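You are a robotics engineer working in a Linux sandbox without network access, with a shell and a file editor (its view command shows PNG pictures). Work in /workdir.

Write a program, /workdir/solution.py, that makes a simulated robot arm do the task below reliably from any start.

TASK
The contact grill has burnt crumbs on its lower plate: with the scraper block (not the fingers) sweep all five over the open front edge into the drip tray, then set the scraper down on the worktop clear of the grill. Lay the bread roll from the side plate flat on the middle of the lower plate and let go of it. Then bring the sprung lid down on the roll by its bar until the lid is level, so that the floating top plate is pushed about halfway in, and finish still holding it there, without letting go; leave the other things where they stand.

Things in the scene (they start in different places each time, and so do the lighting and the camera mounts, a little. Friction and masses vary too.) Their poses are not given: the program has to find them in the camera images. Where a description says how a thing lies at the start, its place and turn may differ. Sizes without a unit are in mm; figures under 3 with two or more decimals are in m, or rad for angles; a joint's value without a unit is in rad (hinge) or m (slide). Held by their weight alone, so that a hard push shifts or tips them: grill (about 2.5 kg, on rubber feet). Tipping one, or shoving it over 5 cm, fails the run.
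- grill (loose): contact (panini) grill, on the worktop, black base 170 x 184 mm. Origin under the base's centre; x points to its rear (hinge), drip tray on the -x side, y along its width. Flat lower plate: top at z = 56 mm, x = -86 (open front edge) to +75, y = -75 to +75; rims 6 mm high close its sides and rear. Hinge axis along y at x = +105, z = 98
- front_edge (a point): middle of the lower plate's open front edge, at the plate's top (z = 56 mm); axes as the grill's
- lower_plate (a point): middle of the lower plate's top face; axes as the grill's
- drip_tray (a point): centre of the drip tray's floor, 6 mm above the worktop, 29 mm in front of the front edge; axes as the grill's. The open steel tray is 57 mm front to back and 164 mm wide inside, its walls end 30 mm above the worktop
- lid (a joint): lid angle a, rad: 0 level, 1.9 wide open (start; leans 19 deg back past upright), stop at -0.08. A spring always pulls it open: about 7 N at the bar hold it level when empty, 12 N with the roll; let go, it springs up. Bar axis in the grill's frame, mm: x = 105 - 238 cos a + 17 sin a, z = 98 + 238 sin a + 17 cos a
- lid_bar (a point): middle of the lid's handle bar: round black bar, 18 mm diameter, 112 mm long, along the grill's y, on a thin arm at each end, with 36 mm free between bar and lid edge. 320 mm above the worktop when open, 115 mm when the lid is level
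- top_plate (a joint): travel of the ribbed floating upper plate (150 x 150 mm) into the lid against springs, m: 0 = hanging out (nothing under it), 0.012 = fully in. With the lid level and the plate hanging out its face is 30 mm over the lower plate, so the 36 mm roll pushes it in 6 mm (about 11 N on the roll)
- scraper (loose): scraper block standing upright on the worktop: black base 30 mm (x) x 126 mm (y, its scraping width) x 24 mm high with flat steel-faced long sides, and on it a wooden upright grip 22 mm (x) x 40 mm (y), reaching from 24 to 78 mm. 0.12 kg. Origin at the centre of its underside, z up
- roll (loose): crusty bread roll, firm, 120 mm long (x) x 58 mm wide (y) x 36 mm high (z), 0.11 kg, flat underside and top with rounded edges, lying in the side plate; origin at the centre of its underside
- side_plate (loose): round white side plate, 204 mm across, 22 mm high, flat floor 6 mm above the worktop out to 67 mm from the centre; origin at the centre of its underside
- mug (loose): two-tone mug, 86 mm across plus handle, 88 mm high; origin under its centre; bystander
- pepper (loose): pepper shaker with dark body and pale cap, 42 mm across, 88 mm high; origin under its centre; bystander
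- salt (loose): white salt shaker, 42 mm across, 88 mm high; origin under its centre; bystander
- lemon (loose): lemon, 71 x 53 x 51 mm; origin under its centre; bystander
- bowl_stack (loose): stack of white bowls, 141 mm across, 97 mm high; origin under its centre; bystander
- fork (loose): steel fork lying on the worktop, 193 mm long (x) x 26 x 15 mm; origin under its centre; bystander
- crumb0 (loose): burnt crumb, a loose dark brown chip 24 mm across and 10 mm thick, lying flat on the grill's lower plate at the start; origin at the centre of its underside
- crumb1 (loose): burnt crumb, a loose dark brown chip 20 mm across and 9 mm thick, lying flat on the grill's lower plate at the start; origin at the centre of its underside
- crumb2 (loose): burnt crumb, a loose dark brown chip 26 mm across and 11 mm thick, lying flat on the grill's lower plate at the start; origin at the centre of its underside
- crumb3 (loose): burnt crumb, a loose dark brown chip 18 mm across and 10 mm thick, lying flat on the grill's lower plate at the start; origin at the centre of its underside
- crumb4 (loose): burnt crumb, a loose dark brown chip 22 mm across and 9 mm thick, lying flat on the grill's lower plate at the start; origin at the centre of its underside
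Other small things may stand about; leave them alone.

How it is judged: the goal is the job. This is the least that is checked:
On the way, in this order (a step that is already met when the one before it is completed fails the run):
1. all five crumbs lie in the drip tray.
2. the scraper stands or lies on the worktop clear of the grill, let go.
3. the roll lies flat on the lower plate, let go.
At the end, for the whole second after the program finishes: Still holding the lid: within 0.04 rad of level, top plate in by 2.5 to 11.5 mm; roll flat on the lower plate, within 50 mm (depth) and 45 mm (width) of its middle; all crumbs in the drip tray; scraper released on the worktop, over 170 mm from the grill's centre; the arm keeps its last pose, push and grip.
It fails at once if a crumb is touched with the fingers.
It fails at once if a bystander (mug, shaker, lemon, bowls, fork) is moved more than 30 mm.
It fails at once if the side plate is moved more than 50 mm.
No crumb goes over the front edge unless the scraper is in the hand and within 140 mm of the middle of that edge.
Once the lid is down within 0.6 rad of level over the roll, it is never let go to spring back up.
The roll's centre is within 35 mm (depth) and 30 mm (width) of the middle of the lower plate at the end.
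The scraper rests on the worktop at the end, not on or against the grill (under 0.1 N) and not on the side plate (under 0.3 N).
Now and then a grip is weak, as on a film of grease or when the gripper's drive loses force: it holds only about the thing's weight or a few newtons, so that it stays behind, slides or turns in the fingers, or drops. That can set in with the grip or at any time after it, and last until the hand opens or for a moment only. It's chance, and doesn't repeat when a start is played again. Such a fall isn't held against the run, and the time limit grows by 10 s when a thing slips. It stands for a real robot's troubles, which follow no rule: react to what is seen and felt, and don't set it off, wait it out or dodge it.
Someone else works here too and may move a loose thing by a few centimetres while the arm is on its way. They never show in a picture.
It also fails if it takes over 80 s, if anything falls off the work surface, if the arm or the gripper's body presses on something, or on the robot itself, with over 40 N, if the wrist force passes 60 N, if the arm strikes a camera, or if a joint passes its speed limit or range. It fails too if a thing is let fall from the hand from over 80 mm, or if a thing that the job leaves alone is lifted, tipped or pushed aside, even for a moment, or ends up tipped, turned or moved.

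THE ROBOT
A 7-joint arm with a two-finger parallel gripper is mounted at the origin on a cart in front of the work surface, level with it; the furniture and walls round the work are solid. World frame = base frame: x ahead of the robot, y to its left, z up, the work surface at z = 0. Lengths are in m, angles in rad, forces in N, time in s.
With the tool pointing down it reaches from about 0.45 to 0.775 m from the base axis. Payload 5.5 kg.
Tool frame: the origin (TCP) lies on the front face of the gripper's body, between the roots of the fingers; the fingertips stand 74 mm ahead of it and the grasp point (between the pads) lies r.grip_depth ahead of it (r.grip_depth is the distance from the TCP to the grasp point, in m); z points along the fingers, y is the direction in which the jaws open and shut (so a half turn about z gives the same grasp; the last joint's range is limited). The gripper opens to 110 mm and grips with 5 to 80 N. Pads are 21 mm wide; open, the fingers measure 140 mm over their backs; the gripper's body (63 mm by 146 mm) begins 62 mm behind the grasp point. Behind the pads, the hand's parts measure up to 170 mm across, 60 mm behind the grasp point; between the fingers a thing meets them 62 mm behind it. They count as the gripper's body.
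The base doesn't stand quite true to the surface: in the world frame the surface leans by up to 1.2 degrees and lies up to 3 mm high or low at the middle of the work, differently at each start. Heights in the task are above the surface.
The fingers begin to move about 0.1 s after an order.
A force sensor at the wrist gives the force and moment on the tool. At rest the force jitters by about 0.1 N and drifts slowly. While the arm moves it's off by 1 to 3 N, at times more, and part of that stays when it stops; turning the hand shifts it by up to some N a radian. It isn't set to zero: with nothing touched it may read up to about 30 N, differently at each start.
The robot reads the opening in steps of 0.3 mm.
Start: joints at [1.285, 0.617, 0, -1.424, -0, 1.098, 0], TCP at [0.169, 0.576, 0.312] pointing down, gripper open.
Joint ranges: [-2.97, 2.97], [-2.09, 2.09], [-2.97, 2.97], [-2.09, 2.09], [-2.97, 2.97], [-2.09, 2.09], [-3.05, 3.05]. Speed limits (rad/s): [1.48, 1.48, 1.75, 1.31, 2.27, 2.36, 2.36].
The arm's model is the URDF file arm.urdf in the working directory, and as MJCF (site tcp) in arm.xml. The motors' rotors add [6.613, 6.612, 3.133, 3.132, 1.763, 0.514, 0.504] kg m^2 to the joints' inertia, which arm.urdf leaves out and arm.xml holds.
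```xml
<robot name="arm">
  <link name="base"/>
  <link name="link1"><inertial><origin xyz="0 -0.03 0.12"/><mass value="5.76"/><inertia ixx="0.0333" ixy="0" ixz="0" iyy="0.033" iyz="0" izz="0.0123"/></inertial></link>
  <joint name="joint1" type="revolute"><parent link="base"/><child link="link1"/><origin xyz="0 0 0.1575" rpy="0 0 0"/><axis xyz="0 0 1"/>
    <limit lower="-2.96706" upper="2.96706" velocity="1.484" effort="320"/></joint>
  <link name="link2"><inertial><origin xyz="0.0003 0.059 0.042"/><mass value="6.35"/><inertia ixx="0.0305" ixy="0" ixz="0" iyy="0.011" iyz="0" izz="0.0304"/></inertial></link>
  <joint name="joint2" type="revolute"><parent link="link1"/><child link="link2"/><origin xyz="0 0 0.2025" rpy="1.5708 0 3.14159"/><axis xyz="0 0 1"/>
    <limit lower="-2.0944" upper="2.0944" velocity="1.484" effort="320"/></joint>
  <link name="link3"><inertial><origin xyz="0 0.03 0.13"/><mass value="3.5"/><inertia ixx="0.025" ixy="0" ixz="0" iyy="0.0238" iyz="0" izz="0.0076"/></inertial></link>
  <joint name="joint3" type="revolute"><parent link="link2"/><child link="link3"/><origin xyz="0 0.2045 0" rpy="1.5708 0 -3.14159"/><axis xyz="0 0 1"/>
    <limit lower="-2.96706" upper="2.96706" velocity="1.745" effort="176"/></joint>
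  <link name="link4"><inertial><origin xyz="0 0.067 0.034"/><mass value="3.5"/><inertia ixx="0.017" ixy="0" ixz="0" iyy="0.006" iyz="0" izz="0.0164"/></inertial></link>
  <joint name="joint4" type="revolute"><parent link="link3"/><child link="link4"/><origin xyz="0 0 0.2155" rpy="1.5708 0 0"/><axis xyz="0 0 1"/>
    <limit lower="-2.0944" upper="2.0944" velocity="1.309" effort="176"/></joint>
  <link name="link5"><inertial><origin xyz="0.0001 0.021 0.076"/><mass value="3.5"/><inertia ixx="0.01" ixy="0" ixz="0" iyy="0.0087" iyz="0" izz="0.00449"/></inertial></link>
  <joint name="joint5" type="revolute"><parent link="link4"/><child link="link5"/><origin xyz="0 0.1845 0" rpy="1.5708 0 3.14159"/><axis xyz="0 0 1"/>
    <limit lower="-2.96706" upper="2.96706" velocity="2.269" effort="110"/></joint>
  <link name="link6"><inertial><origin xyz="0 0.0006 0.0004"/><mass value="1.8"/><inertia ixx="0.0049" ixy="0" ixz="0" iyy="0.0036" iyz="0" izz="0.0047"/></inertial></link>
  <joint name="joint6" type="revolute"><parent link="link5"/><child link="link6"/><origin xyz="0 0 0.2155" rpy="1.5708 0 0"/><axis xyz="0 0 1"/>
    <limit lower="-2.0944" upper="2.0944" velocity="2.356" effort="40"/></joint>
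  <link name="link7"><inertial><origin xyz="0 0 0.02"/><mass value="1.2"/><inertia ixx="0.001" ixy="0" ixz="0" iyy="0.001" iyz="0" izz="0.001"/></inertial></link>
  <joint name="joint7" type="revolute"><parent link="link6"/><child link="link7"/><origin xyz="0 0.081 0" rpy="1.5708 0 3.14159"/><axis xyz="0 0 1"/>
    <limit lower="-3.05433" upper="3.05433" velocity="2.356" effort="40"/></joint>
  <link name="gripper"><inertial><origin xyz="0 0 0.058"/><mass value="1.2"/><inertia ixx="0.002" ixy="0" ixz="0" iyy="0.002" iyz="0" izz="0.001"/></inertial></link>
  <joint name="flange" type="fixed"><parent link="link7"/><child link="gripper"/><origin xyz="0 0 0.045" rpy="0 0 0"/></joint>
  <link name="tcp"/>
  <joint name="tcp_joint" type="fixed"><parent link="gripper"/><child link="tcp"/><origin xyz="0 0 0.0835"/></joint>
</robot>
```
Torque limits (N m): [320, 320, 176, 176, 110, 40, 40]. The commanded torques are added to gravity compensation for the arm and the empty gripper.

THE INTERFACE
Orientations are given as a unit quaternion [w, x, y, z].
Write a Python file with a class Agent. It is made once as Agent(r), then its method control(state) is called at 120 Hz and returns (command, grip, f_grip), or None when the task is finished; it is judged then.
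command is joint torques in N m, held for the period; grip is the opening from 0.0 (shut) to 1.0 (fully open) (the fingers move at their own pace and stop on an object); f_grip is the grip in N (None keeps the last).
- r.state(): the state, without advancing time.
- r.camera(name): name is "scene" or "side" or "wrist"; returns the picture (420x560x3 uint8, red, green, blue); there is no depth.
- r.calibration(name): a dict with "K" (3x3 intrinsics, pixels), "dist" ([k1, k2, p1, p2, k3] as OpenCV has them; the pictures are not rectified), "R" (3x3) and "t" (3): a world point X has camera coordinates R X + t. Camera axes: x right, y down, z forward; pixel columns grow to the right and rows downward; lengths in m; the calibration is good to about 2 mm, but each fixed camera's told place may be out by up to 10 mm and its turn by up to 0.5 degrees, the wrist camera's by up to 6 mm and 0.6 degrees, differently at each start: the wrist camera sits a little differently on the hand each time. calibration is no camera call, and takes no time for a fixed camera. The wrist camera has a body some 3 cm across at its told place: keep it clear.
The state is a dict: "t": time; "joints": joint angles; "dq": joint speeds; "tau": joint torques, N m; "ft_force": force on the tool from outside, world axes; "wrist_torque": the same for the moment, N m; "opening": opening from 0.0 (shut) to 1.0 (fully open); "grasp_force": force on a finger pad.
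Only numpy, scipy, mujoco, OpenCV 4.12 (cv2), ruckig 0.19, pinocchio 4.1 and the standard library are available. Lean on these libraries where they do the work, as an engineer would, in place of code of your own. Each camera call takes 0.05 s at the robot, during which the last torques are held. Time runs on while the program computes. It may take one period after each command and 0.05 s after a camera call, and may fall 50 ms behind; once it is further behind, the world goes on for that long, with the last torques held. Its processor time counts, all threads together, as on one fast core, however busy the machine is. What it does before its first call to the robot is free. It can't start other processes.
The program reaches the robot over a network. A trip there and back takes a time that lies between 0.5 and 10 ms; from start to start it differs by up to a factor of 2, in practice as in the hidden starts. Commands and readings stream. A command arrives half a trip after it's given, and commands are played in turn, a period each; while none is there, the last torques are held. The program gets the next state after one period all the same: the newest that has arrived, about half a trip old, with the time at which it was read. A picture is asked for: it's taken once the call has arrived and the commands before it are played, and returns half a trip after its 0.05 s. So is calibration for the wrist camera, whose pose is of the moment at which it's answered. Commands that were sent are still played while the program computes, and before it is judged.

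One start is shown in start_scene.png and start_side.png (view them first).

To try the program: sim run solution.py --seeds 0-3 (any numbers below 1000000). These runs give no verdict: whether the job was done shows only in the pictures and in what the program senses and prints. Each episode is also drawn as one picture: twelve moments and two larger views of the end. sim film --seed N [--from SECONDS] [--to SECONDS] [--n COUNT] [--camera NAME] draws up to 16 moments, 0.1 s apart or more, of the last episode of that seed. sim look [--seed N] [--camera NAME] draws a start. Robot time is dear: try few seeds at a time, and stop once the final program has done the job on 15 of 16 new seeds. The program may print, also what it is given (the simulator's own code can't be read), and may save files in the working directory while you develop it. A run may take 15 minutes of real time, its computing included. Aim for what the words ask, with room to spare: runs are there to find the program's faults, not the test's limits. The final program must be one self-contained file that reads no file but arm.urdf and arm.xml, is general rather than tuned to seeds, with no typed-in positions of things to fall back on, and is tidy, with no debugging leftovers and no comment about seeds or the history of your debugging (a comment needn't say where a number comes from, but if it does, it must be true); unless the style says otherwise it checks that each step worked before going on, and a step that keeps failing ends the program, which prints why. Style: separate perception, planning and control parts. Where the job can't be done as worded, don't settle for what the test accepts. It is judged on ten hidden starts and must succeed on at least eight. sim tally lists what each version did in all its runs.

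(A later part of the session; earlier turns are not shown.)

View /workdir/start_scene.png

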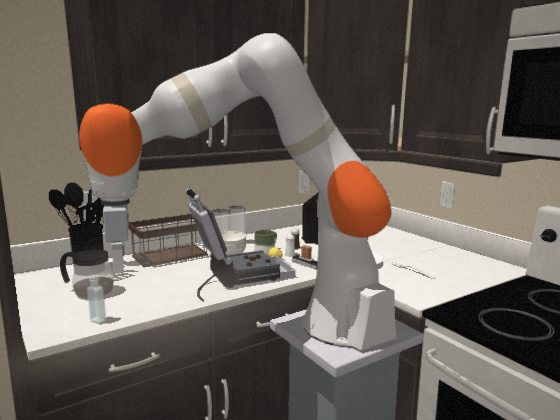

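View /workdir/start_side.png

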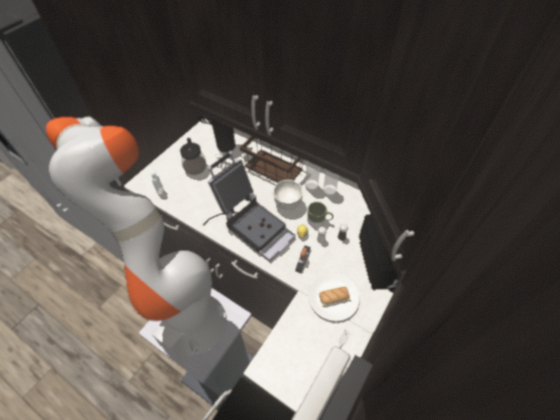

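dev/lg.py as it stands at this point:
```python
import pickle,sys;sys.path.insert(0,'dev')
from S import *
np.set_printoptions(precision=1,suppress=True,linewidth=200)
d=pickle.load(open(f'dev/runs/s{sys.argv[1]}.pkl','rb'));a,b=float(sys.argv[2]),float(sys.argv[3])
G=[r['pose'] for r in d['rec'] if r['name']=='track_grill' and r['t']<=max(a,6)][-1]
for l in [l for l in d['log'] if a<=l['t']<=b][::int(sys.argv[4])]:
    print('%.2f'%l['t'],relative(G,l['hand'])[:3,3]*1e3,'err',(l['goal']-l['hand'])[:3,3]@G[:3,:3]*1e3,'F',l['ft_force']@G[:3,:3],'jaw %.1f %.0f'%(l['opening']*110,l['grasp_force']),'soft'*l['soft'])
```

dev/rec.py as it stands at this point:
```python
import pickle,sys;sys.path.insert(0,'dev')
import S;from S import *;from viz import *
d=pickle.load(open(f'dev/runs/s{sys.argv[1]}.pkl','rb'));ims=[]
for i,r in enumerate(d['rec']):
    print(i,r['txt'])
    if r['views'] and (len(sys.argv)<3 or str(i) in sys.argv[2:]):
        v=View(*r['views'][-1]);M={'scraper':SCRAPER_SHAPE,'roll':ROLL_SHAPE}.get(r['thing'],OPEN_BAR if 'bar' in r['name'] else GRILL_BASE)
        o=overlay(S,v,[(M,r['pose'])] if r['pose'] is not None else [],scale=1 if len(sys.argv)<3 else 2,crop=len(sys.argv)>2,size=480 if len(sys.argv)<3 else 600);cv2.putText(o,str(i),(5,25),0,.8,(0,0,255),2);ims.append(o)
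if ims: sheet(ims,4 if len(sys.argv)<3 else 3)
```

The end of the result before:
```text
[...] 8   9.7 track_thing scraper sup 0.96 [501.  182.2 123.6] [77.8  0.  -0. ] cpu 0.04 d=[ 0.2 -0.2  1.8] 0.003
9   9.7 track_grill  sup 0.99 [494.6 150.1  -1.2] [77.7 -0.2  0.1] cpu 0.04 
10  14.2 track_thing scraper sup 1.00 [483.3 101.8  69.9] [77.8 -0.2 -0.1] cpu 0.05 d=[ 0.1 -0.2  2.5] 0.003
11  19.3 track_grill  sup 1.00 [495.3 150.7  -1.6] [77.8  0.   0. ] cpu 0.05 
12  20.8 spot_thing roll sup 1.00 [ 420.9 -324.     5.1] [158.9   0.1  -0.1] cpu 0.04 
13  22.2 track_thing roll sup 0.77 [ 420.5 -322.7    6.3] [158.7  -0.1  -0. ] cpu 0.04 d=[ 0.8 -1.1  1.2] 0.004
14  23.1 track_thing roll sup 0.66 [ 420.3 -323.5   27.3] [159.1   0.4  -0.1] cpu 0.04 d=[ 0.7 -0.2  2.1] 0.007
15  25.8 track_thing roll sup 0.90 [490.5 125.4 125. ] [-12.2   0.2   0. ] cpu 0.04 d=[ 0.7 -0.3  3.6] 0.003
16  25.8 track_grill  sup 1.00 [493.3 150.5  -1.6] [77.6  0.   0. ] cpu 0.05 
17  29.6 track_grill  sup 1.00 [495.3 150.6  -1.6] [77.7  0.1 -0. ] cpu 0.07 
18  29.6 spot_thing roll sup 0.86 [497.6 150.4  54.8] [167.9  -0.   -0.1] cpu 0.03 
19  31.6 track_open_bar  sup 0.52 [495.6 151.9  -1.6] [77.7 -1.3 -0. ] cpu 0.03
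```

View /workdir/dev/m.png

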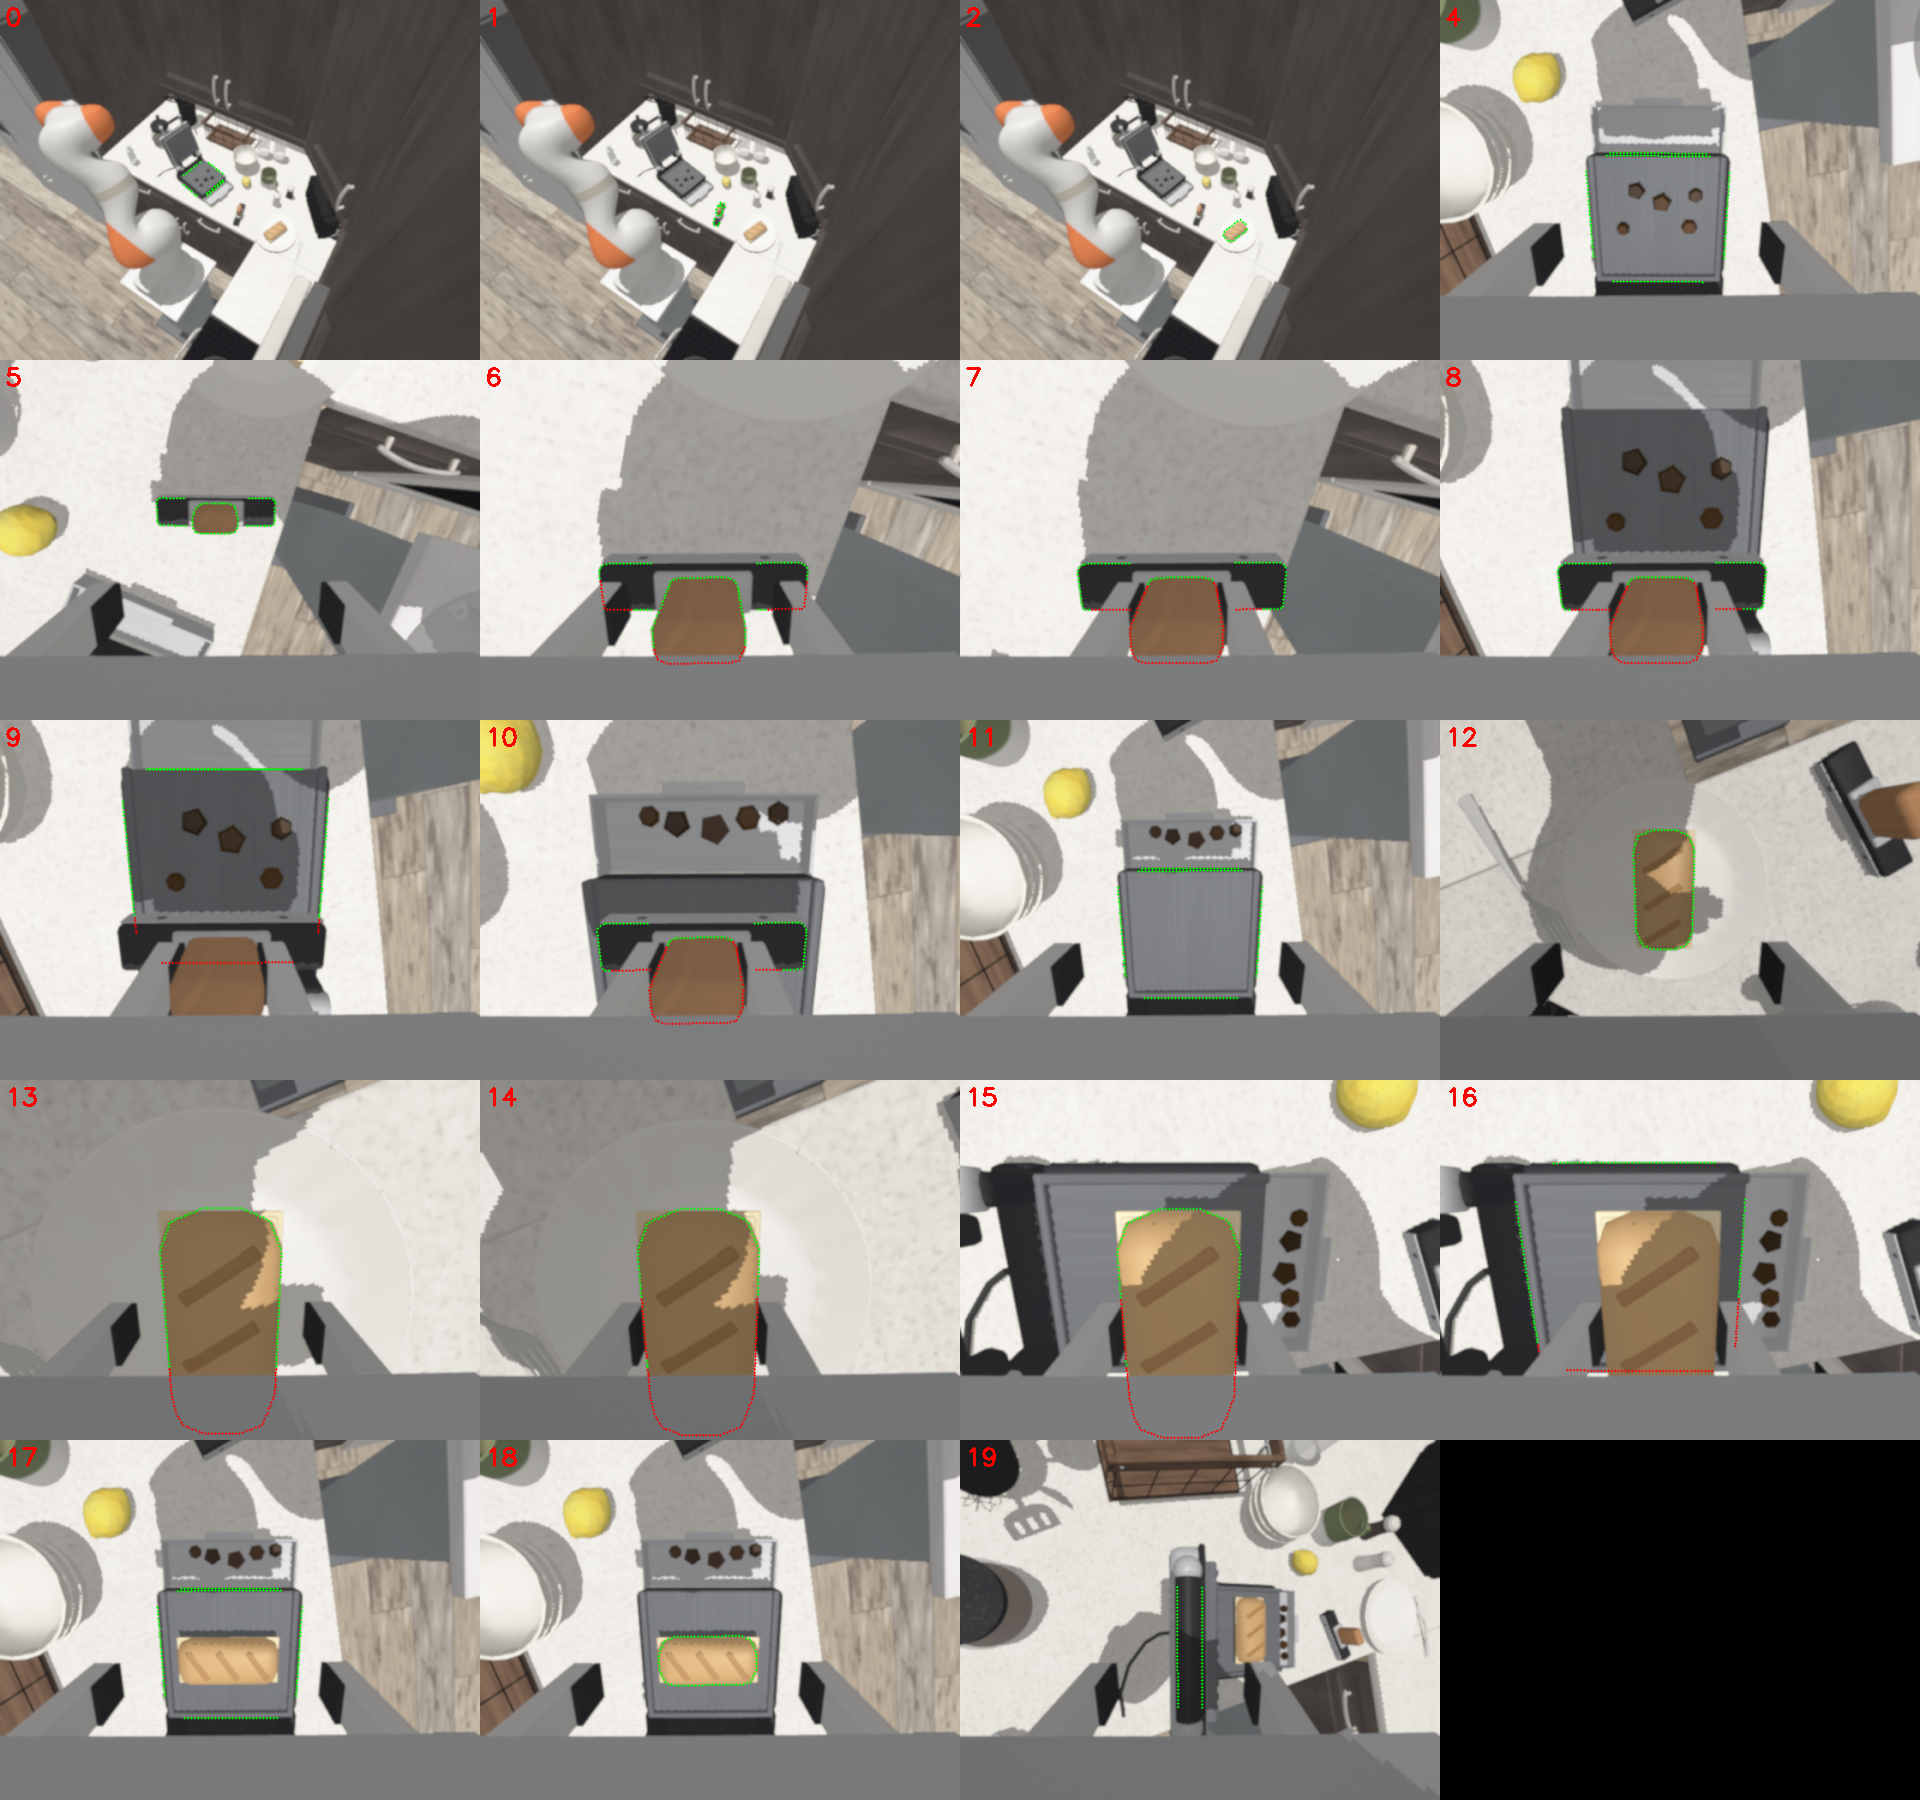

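```bash
cd /workdir; python dev/lg.py 0 11.3 14 20;python dev/lg.py 0 26.5 28 12; python dev/lg.py 0 32 38.5 12; python dev/rec.py 0 14 18 19 >/dev/null
```

View /workdir/dev/m.png

View /workdir/pics/film_6_0.png

```text
11.30 [ 53.1   1.  110.1] err [-0.  -0.  -0.2] F [  3.2  -2.  -12.4] jaw 39.7 50 
11.47 [ 53.1   1.  109.8] err [-0.  -0.1 -0.1] F [ 3.6 -2.6 -9.4] jaw 39.7 50 soft
11.63 [ 51.3   1.1 109.8] err [-0.6 -0.1 -0.1] F [ 4.7 -2.1 -7.6] jaw 39.7 50 soft
11.80 [ 42.1   1.1 109.7] err [-1.  -0.1 -0. ] F [ 4.3 -1.6 -8.8] jaw 39.7 50 soft
11.97 [ 30.4   1.1 109.7] err [-0.9 -0.1  0.1] F [ 4.2 -2.5 -9.9] jaw 39.7 50 soft
12.13 [ 18.7   1.  109.6] err [-0.8 -0.1  0.2] F [ 4.2 -2.5 -9.8] jaw 39.7 50 soft
12.30 [  7.    1.  109.5] err [-0.8 -0.1  0.3] F [ 4.6 -1.8 -9.7] jaw 39.7 50 soft
12.47 [ -4.7   1.  109.5] err [-0.8 -0.1  0.4] F [ 5.5 -1.1 -9.1] jaw 39.7 50 soft
12.63 [-16.3   1.  109.4] err [-0.8 -0.1  0.5] F [ 4.7 -1.5 -8.8] jaw 39.7 50 soft
12.80 [-28.    1.  109.3] err [-0.8 -0.1  0.6] F [ 4.6 -1.5 -9.8] jaw 39.7 50 soft
12.97 [-39.7   1.1 109.3] err [-0.8 -0.1  0.7] F [ 4.3 -2.9 -8.9] jaw 39.7 50 soft
13.13 [-51.3   1.  109.2] err [-0.8 -0.1  0.8] F [ 4.2 -2.2 -9.4] jaw 39.7 50 soft
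13.30 [-63.    1.  109.1] err [-0.8 -0.1  0.9] F [  4.5  -3.  -10.4] jaw 39.7 50 soft
13.47 [-72.6   1.1 109. ] err [-0.3 -0.1  1.1] F [ 3.7 -1.5 -9.4] jaw 39.7 50 soft
13.63 [-74.9   1.  108.9] err [ 0.1 -0.1  1.2] F [ 4.3 -2.3 -9.2] jaw 39.7 50 soft
13.80 [-71.    1.  110.8] err [ 1.  -0.   0.5] F [ -0.   -1.7 -12.9] jaw 39.7 50 
13.97 [-53.1   1.  119.1] err [1.1 0.  0.5] F [  5.6  -1.2 -10.3] jaw 39.7 50 
26.50 [-4.9 -1.8 94.9] err [ 0.  -0.  -1.9] F [  6.2  -4.  -14.6] jaw 57.7 30 
26.60 [-4.9 -1.9 86.5] err [ 0.1 -0.  -0.2] F [  6.   -3.5 -13.4] jaw 57.7 30 
26.70 [-4.9 -1.9 85.9] err [0.  0.  0.2] F [  5.9  -3.8 -12.4] jaw 57.7 30 
26.80 [-4.8 -1.9 86. ] err [-0.  0.  0.] F [  5.7  -3.9 -12.1] jaw 57.7 30 
26.90 [-4.8 -1.9 85.7] err [-0.   0.  -0.1] F [  5.9  -3.6 -12.3] jaw 57.7 30 
27.00 [-4.9 -1.9 84.5] err [ 0.  -0.  -0.2] F [  5.4  -3.6 -11.9] jaw 57.7 30 
27.10 [-4.9 -2.  83.1] err [-0.  0. -0.] F [ 4.9 -4.6 -4. ] jaw 57.7 30 
27.20 [-4.9 -1.9 83.3] err [ 0.  -0.  -0.2] F [  5.9  -3.8 -10.6] jaw 57.7 30 
27.30 [-4.8 -2.  83.3] err [-0.  -0.  -0.2] F [  5.7  -4.  -10.2] jaw 57.7 30 
27.40 [-4.8 -2.  83.2] err [-0.   0.  -0.1] F [  5.7  -4.1 -11.5] jaw 81.7 0 
27.50 [-4.8 -2.  83.1] err [-0.  0.  0.] F [  6.   -3.9 -11.4] jaw 90.9 0 
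27.60 [-4.8 -2.  83.1] err [-0.  0.  0.] F [  5.9  -4.  -11.5] jaw 91.7 0 
27.70 [-4.9 -2.  83.2] err [0. 0. 0.] F [  5.8  -3.9 -12.2] jaw 92.0 0 
27.80 [-4.9 -1.9 86.8] err [ 0.  -0.   1.1] F [  6.9  -4.4 -14.8] jaw 92.0 0 
27.90 [ -4.8  -1.9 102.6] err [-0.   0.   2.7] F [  4.5  -5.8 -14.1] jaw 92.0 0 
28.00 [ -4.8  -1.9 126.4] err [-0.   0.   3.1] F [  6.1  -4.7 -10.4] jaw 92.0 0 
32.00 [203.5   9.1 353.3] err [-0.6 -0.4 -1.3] F [  5.7  -3.4 -11.1] jaw 50.0 0 
32.10 [198.3   5.9 342.9] err [-0.6 -0.4 -1.2] F [  6.2  -3.3 -10.9] jaw 50.0 0 
32.20 [193.2   2.8 332.6] err [-0.6 -0.4 -1.2] F [  5.7  -4.  -11.6] jaw 50.0 0 
32.30 [189.    0.2 324.2] err [-0.3 -0.2 -0.7] F [  4.8  -5.2 -13.5] jaw 50.0 0 
32.40 [187.8  -0.5 321.8] err [ 0. -0.  0.] F [  5.9  -4.  -11.2] jaw 50.0 0 
32.50 [187.8  -0.6 321.7] err [0.  0.  0.1] F [  6.3  -3.9 -10.8] jaw 50.0 0 soft
32.60 [187.8  -0.5 321.7] err [0.  0.  0.1] F [  6.   -3.8 -10.9] jaw 30.3 0 soft
32.70 [188.4  -0.5 321.6] err [-0.6  0.   0.2] F [  8.4  -4.1 -11.2] jaw 17.1 30 soft
32.80 [188.3  -0.5 321.7] err [-0.7  0.   0.2] F [  8.9  -4.1 -10.9] jaw 17.1 30 soft
32.90 [186.5  -0.5 322.4] err [-0.9  0.   0.2] F [  9.4  -4.7 -12. ] jaw 17.1 30 soft
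33.00 [182.1  -0.5 324. ] err [-1.3  0.   0.3] F [  9.8  -3.3 -11.8] jaw 17.1 30 soft
33.10 [175.   -0.5 326.4] err [-1.9  0.   0.4] F [ 12.5  -3.8 -11.6] jaw 17.4 30 soft
33.20 [164.8  -0.5 329.6] err [-2.4  0.   0.2] F [13.3 -4.7 -9.1] jaw 17.1 30 soft
33.30 [152.3  -0.5 332.8] err [-2.4  0.  -0.2] F [ 12.5  -4.4 -10.8] jaw 17.1 30 soft
33.40 [139.2  -0.4 335.3] err [-2.1 -0.1 -0.5] F [11.8 -3.1 -7.3] jaw 17.1 30 soft
33.50 [126.1  -0.3 337. ] err [-1.9 -0.1 -0.7] F [12.5 -3.2 -7.4] jaw 17.1 30 soft
33.60 [113.   -0.3 337.9] err [-1.8 -0.2 -0.9] F [ 10.8  -4.6 -10.8] jaw 17.1 30 soft
33.70 [ 99.9  -0.2 338.1] err [-1.7 -0.2 -1.1] F [11.4 -3.8 -7.3] jaw 17.1 30 soft
33.80 [ 86.9  -0.1 337.6] err [-1.6 -0.3 -1.2] F [10.1 -5.7 -6.6] jaw 17.1 30 soft
33.90 [ 73.9  -0.1 336.3] err [-1.5 -0.3 -1.3] F [11.  -5.  -8.4] jaw 17.1 30 soft
34.00 [ 61.    0.  334.3] err [-1.4 -0.4 -1.4] F [10.2 -4.2 -5.7] jaw 17.1 30 soft
34.10 [ 48.3   0.1 331.6] err [-1.4 -0.4 -1.4] F [10.7 -3.9 -6.5] jaw 17.1 30 soft
34.20 [ 35.7   0.1 328.2] err [-1.3 -0.5 -1.5] F [10.  -3.8 -8.5] jaw 17.1 30 soft
34.30 [ 23.3   0.2 324.1] err [-1.2 -0.5 -1.5] F [10.5 -2.6 -8.1] jaw 17.1 30 soft
34.40 [ 11.2   0.3 319.4] err [-1.2 -0.6 -1.6] F [10.4 -2.7 -8. ] jaw 17.1 30 soft
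34.50 [ -0.6   0.4 313.9] err [-1.2 -0.7 -1.6] F [11.6 -3.5 -7.5] jaw 17.1 30 soft
34.60 [-12.1   0.5 307.8] err [-1.1 -0.7 -1.6] F [ 8.9 -2.7 -6.3] jaw 17.1 30 soft
34.70 [-23.3   0.5 301.1] err [-1.  -0.8 -1.6] F [10.  -2.5 -6.6] jaw 17.1 30 soft
34.80 [-34.1   0.6 293.7] err [-1.  -0.9 -1.6] F [11.8 -2.2 -7.8] jaw 17.1 30 soft
34.90 [-44.4   0.7 285.8] err [-1.  -0.9 -1.5] F [12.5 -0.5 -6.9] jaw 17.1 30 soft
35.00 [-54.3   0.8 277.3] err [-1.  -1.  -1.5] F [ 9.3 -1.9 -8.2] jaw 17.1 30 soft
35.10 [-63.6   0.8 268.3] err [-1.  -1.  -1.5] F [10.1 -3.4 -6.8] jaw 17.1 30 soft
35.20 [-72.5   0.9 258.8] err [-1.  -1.1 -1.4] F [10.5 -1.1 -4.8] jaw 17.1 30 soft
35.30 [-80.9   1.  248.8] err [-1.  -1.2 -1.4] F [10.   0.6 -4. ] jaw 17.1 30 soft
35.40 [-88.7   1.1 238.4] err [-1.  -1.2 -1.3] F [11.  -1.1 -7. ] jaw 17.1 30 soft
35.50 [-95.8   1.2 227.5] err [-1.  -1.3 -1.3] F [10.  -0.7 -5. ] jaw 17.1 30 soft
35.60 [-102.4    1.3  216.3] err [-1.1 -1.4 -1.3] F [11.9 -1.2 -6.7] jaw 17.1 30 soft
35.70 [-108.3    1.3  204.8] err [-1.2 -1.5 -1.3] F [11.  -0.6 -6.4] jaw 17.1 30 soft
35.80 [-113.6    1.4  192.9] err [-1.3 -1.5 -1.3] F [13.2 -2.1 -6.3] jaw 17.1 30 soft
35.90 [-118.2    1.5  180.8] err [-1.4 -1.6 -1.3] F [11.  -1.  -4.1] jaw 17.1 30 soft
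36.00 [-122.1    1.6  168.5] err [-1.5 -1.7 -1.3] F [12.  -1.1 -4.2] jaw 17.1 30 soft
36.10 [-125.3    1.7  156. ] err [-1.6 -1.7 -1.4] F [11.2 -0.9 -4. ] jaw 17.1 30 soft
36.20 [-127.8    1.8  143.3] err [-1.7 -1.8 -1.4] F [10.8  0.8 -4.9] jaw 17.1 30 soft
36.30 [-129.6    1.9  131.3] err [-1.8 -1.9 -1.3] F [ 9.9 -0.6 -2.4] jaw 17.1 30 soft
36.40 [-130.4    1.9  122. ] err [-2.  -1.9 -1.3] F [12.5  1.  -1.8] jaw 17.1 30 soft
36.50 [-130.9    1.9  115.7] err [-2.  -1.9 -1.3] F [9.9 0.1 1.1] jaw 17.1 30 soft
36.60 [-131.     1.9  112.4] err [-2.  -1.9 -1.4] F [10.7  0.9  3.9] jaw 17.1 30 soft
36.70 [-131.1    1.9  111.7] err [-2.  -1.9 -1.4] F [11.   0.8  4.8] jaw 17.1 30 soft
36.80 [-131.1    1.9  111.7] err [-2.  -1.9 -1.5] F [11.8  0.5  5.2] jaw 17.1 30 soft
36.90 [-131.1    1.9  111.6] err [-2.  -1.9 -1.3] F [12.3  0.3  5.2] jaw 17.1 30 soft
37.00 [-131.1    2.   111.5] err [-2.  -2.  -1.2] F [12.5 -0.3  5.6] jaw 17.1 30 soft
37.10 [-131.1    2.   111.3] err [-2.  -2.  -1.1] F [12.1 -0.3  5.7] jaw 17.1 30 soft
37.20 [-131.2    2.   111.1] err [-1.9 -2.  -0.9] F [12.4 -0.7  5.5] jaw 17.1 30 soft
37.30 [-131.2    2.   111. ] err [-1.9 -2.  -0.7] F [11.7 -0.9  5.5] jaw 17.1 30 soft
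37.40 [-131.1    2.   110.7] err [-2.  -2.  -0.6] F [11.4 -1.1  6.4] jaw 17.1 30 soft
37.50 [-131.2    2.   109.5] err [-2.  -2.  -0.7] F [10.6 -1.4  6.4] jaw 17.1 30 soft
37.60 [-131.2    2.   108.3] err [-2.  -2.  -0.5] F [10.5 -1.3  6. ] jaw 17.1 30 soft
37.70 [-131.2    2.   108.1] err [-2.  -2.  -0.5] F [10.4 -1.6  6.7] jaw 17.1 30 soft
37.80 [-131.2    2.   108.1] err [-2.  -2.  -0.4] F [10.4 -1.7  6.8] jaw 17.1 30 soft
37.90 [-131.2    2.   108.1] err [-2.  -2.  -0.4] F [10.  -1.9  7.1] jaw 17.1 30 soft
38.00 [-131.2    2.1  108. ] err [-2.  -2.  -0.4] F [10.1 -2.3  6.8] jaw 17.1 30 soft
38.10 [-131.2    2.1  108. ] err [-2.  -2.1 -0.3] F [ 9.7 -2.5  7.2] jaw 17.1 30 soft
38.20 [-131.2    2.1  107.9] err [-2.  -2.1 -0.3] F [ 9.5 -2.4  7.1] jaw 17.1 30 soft
```

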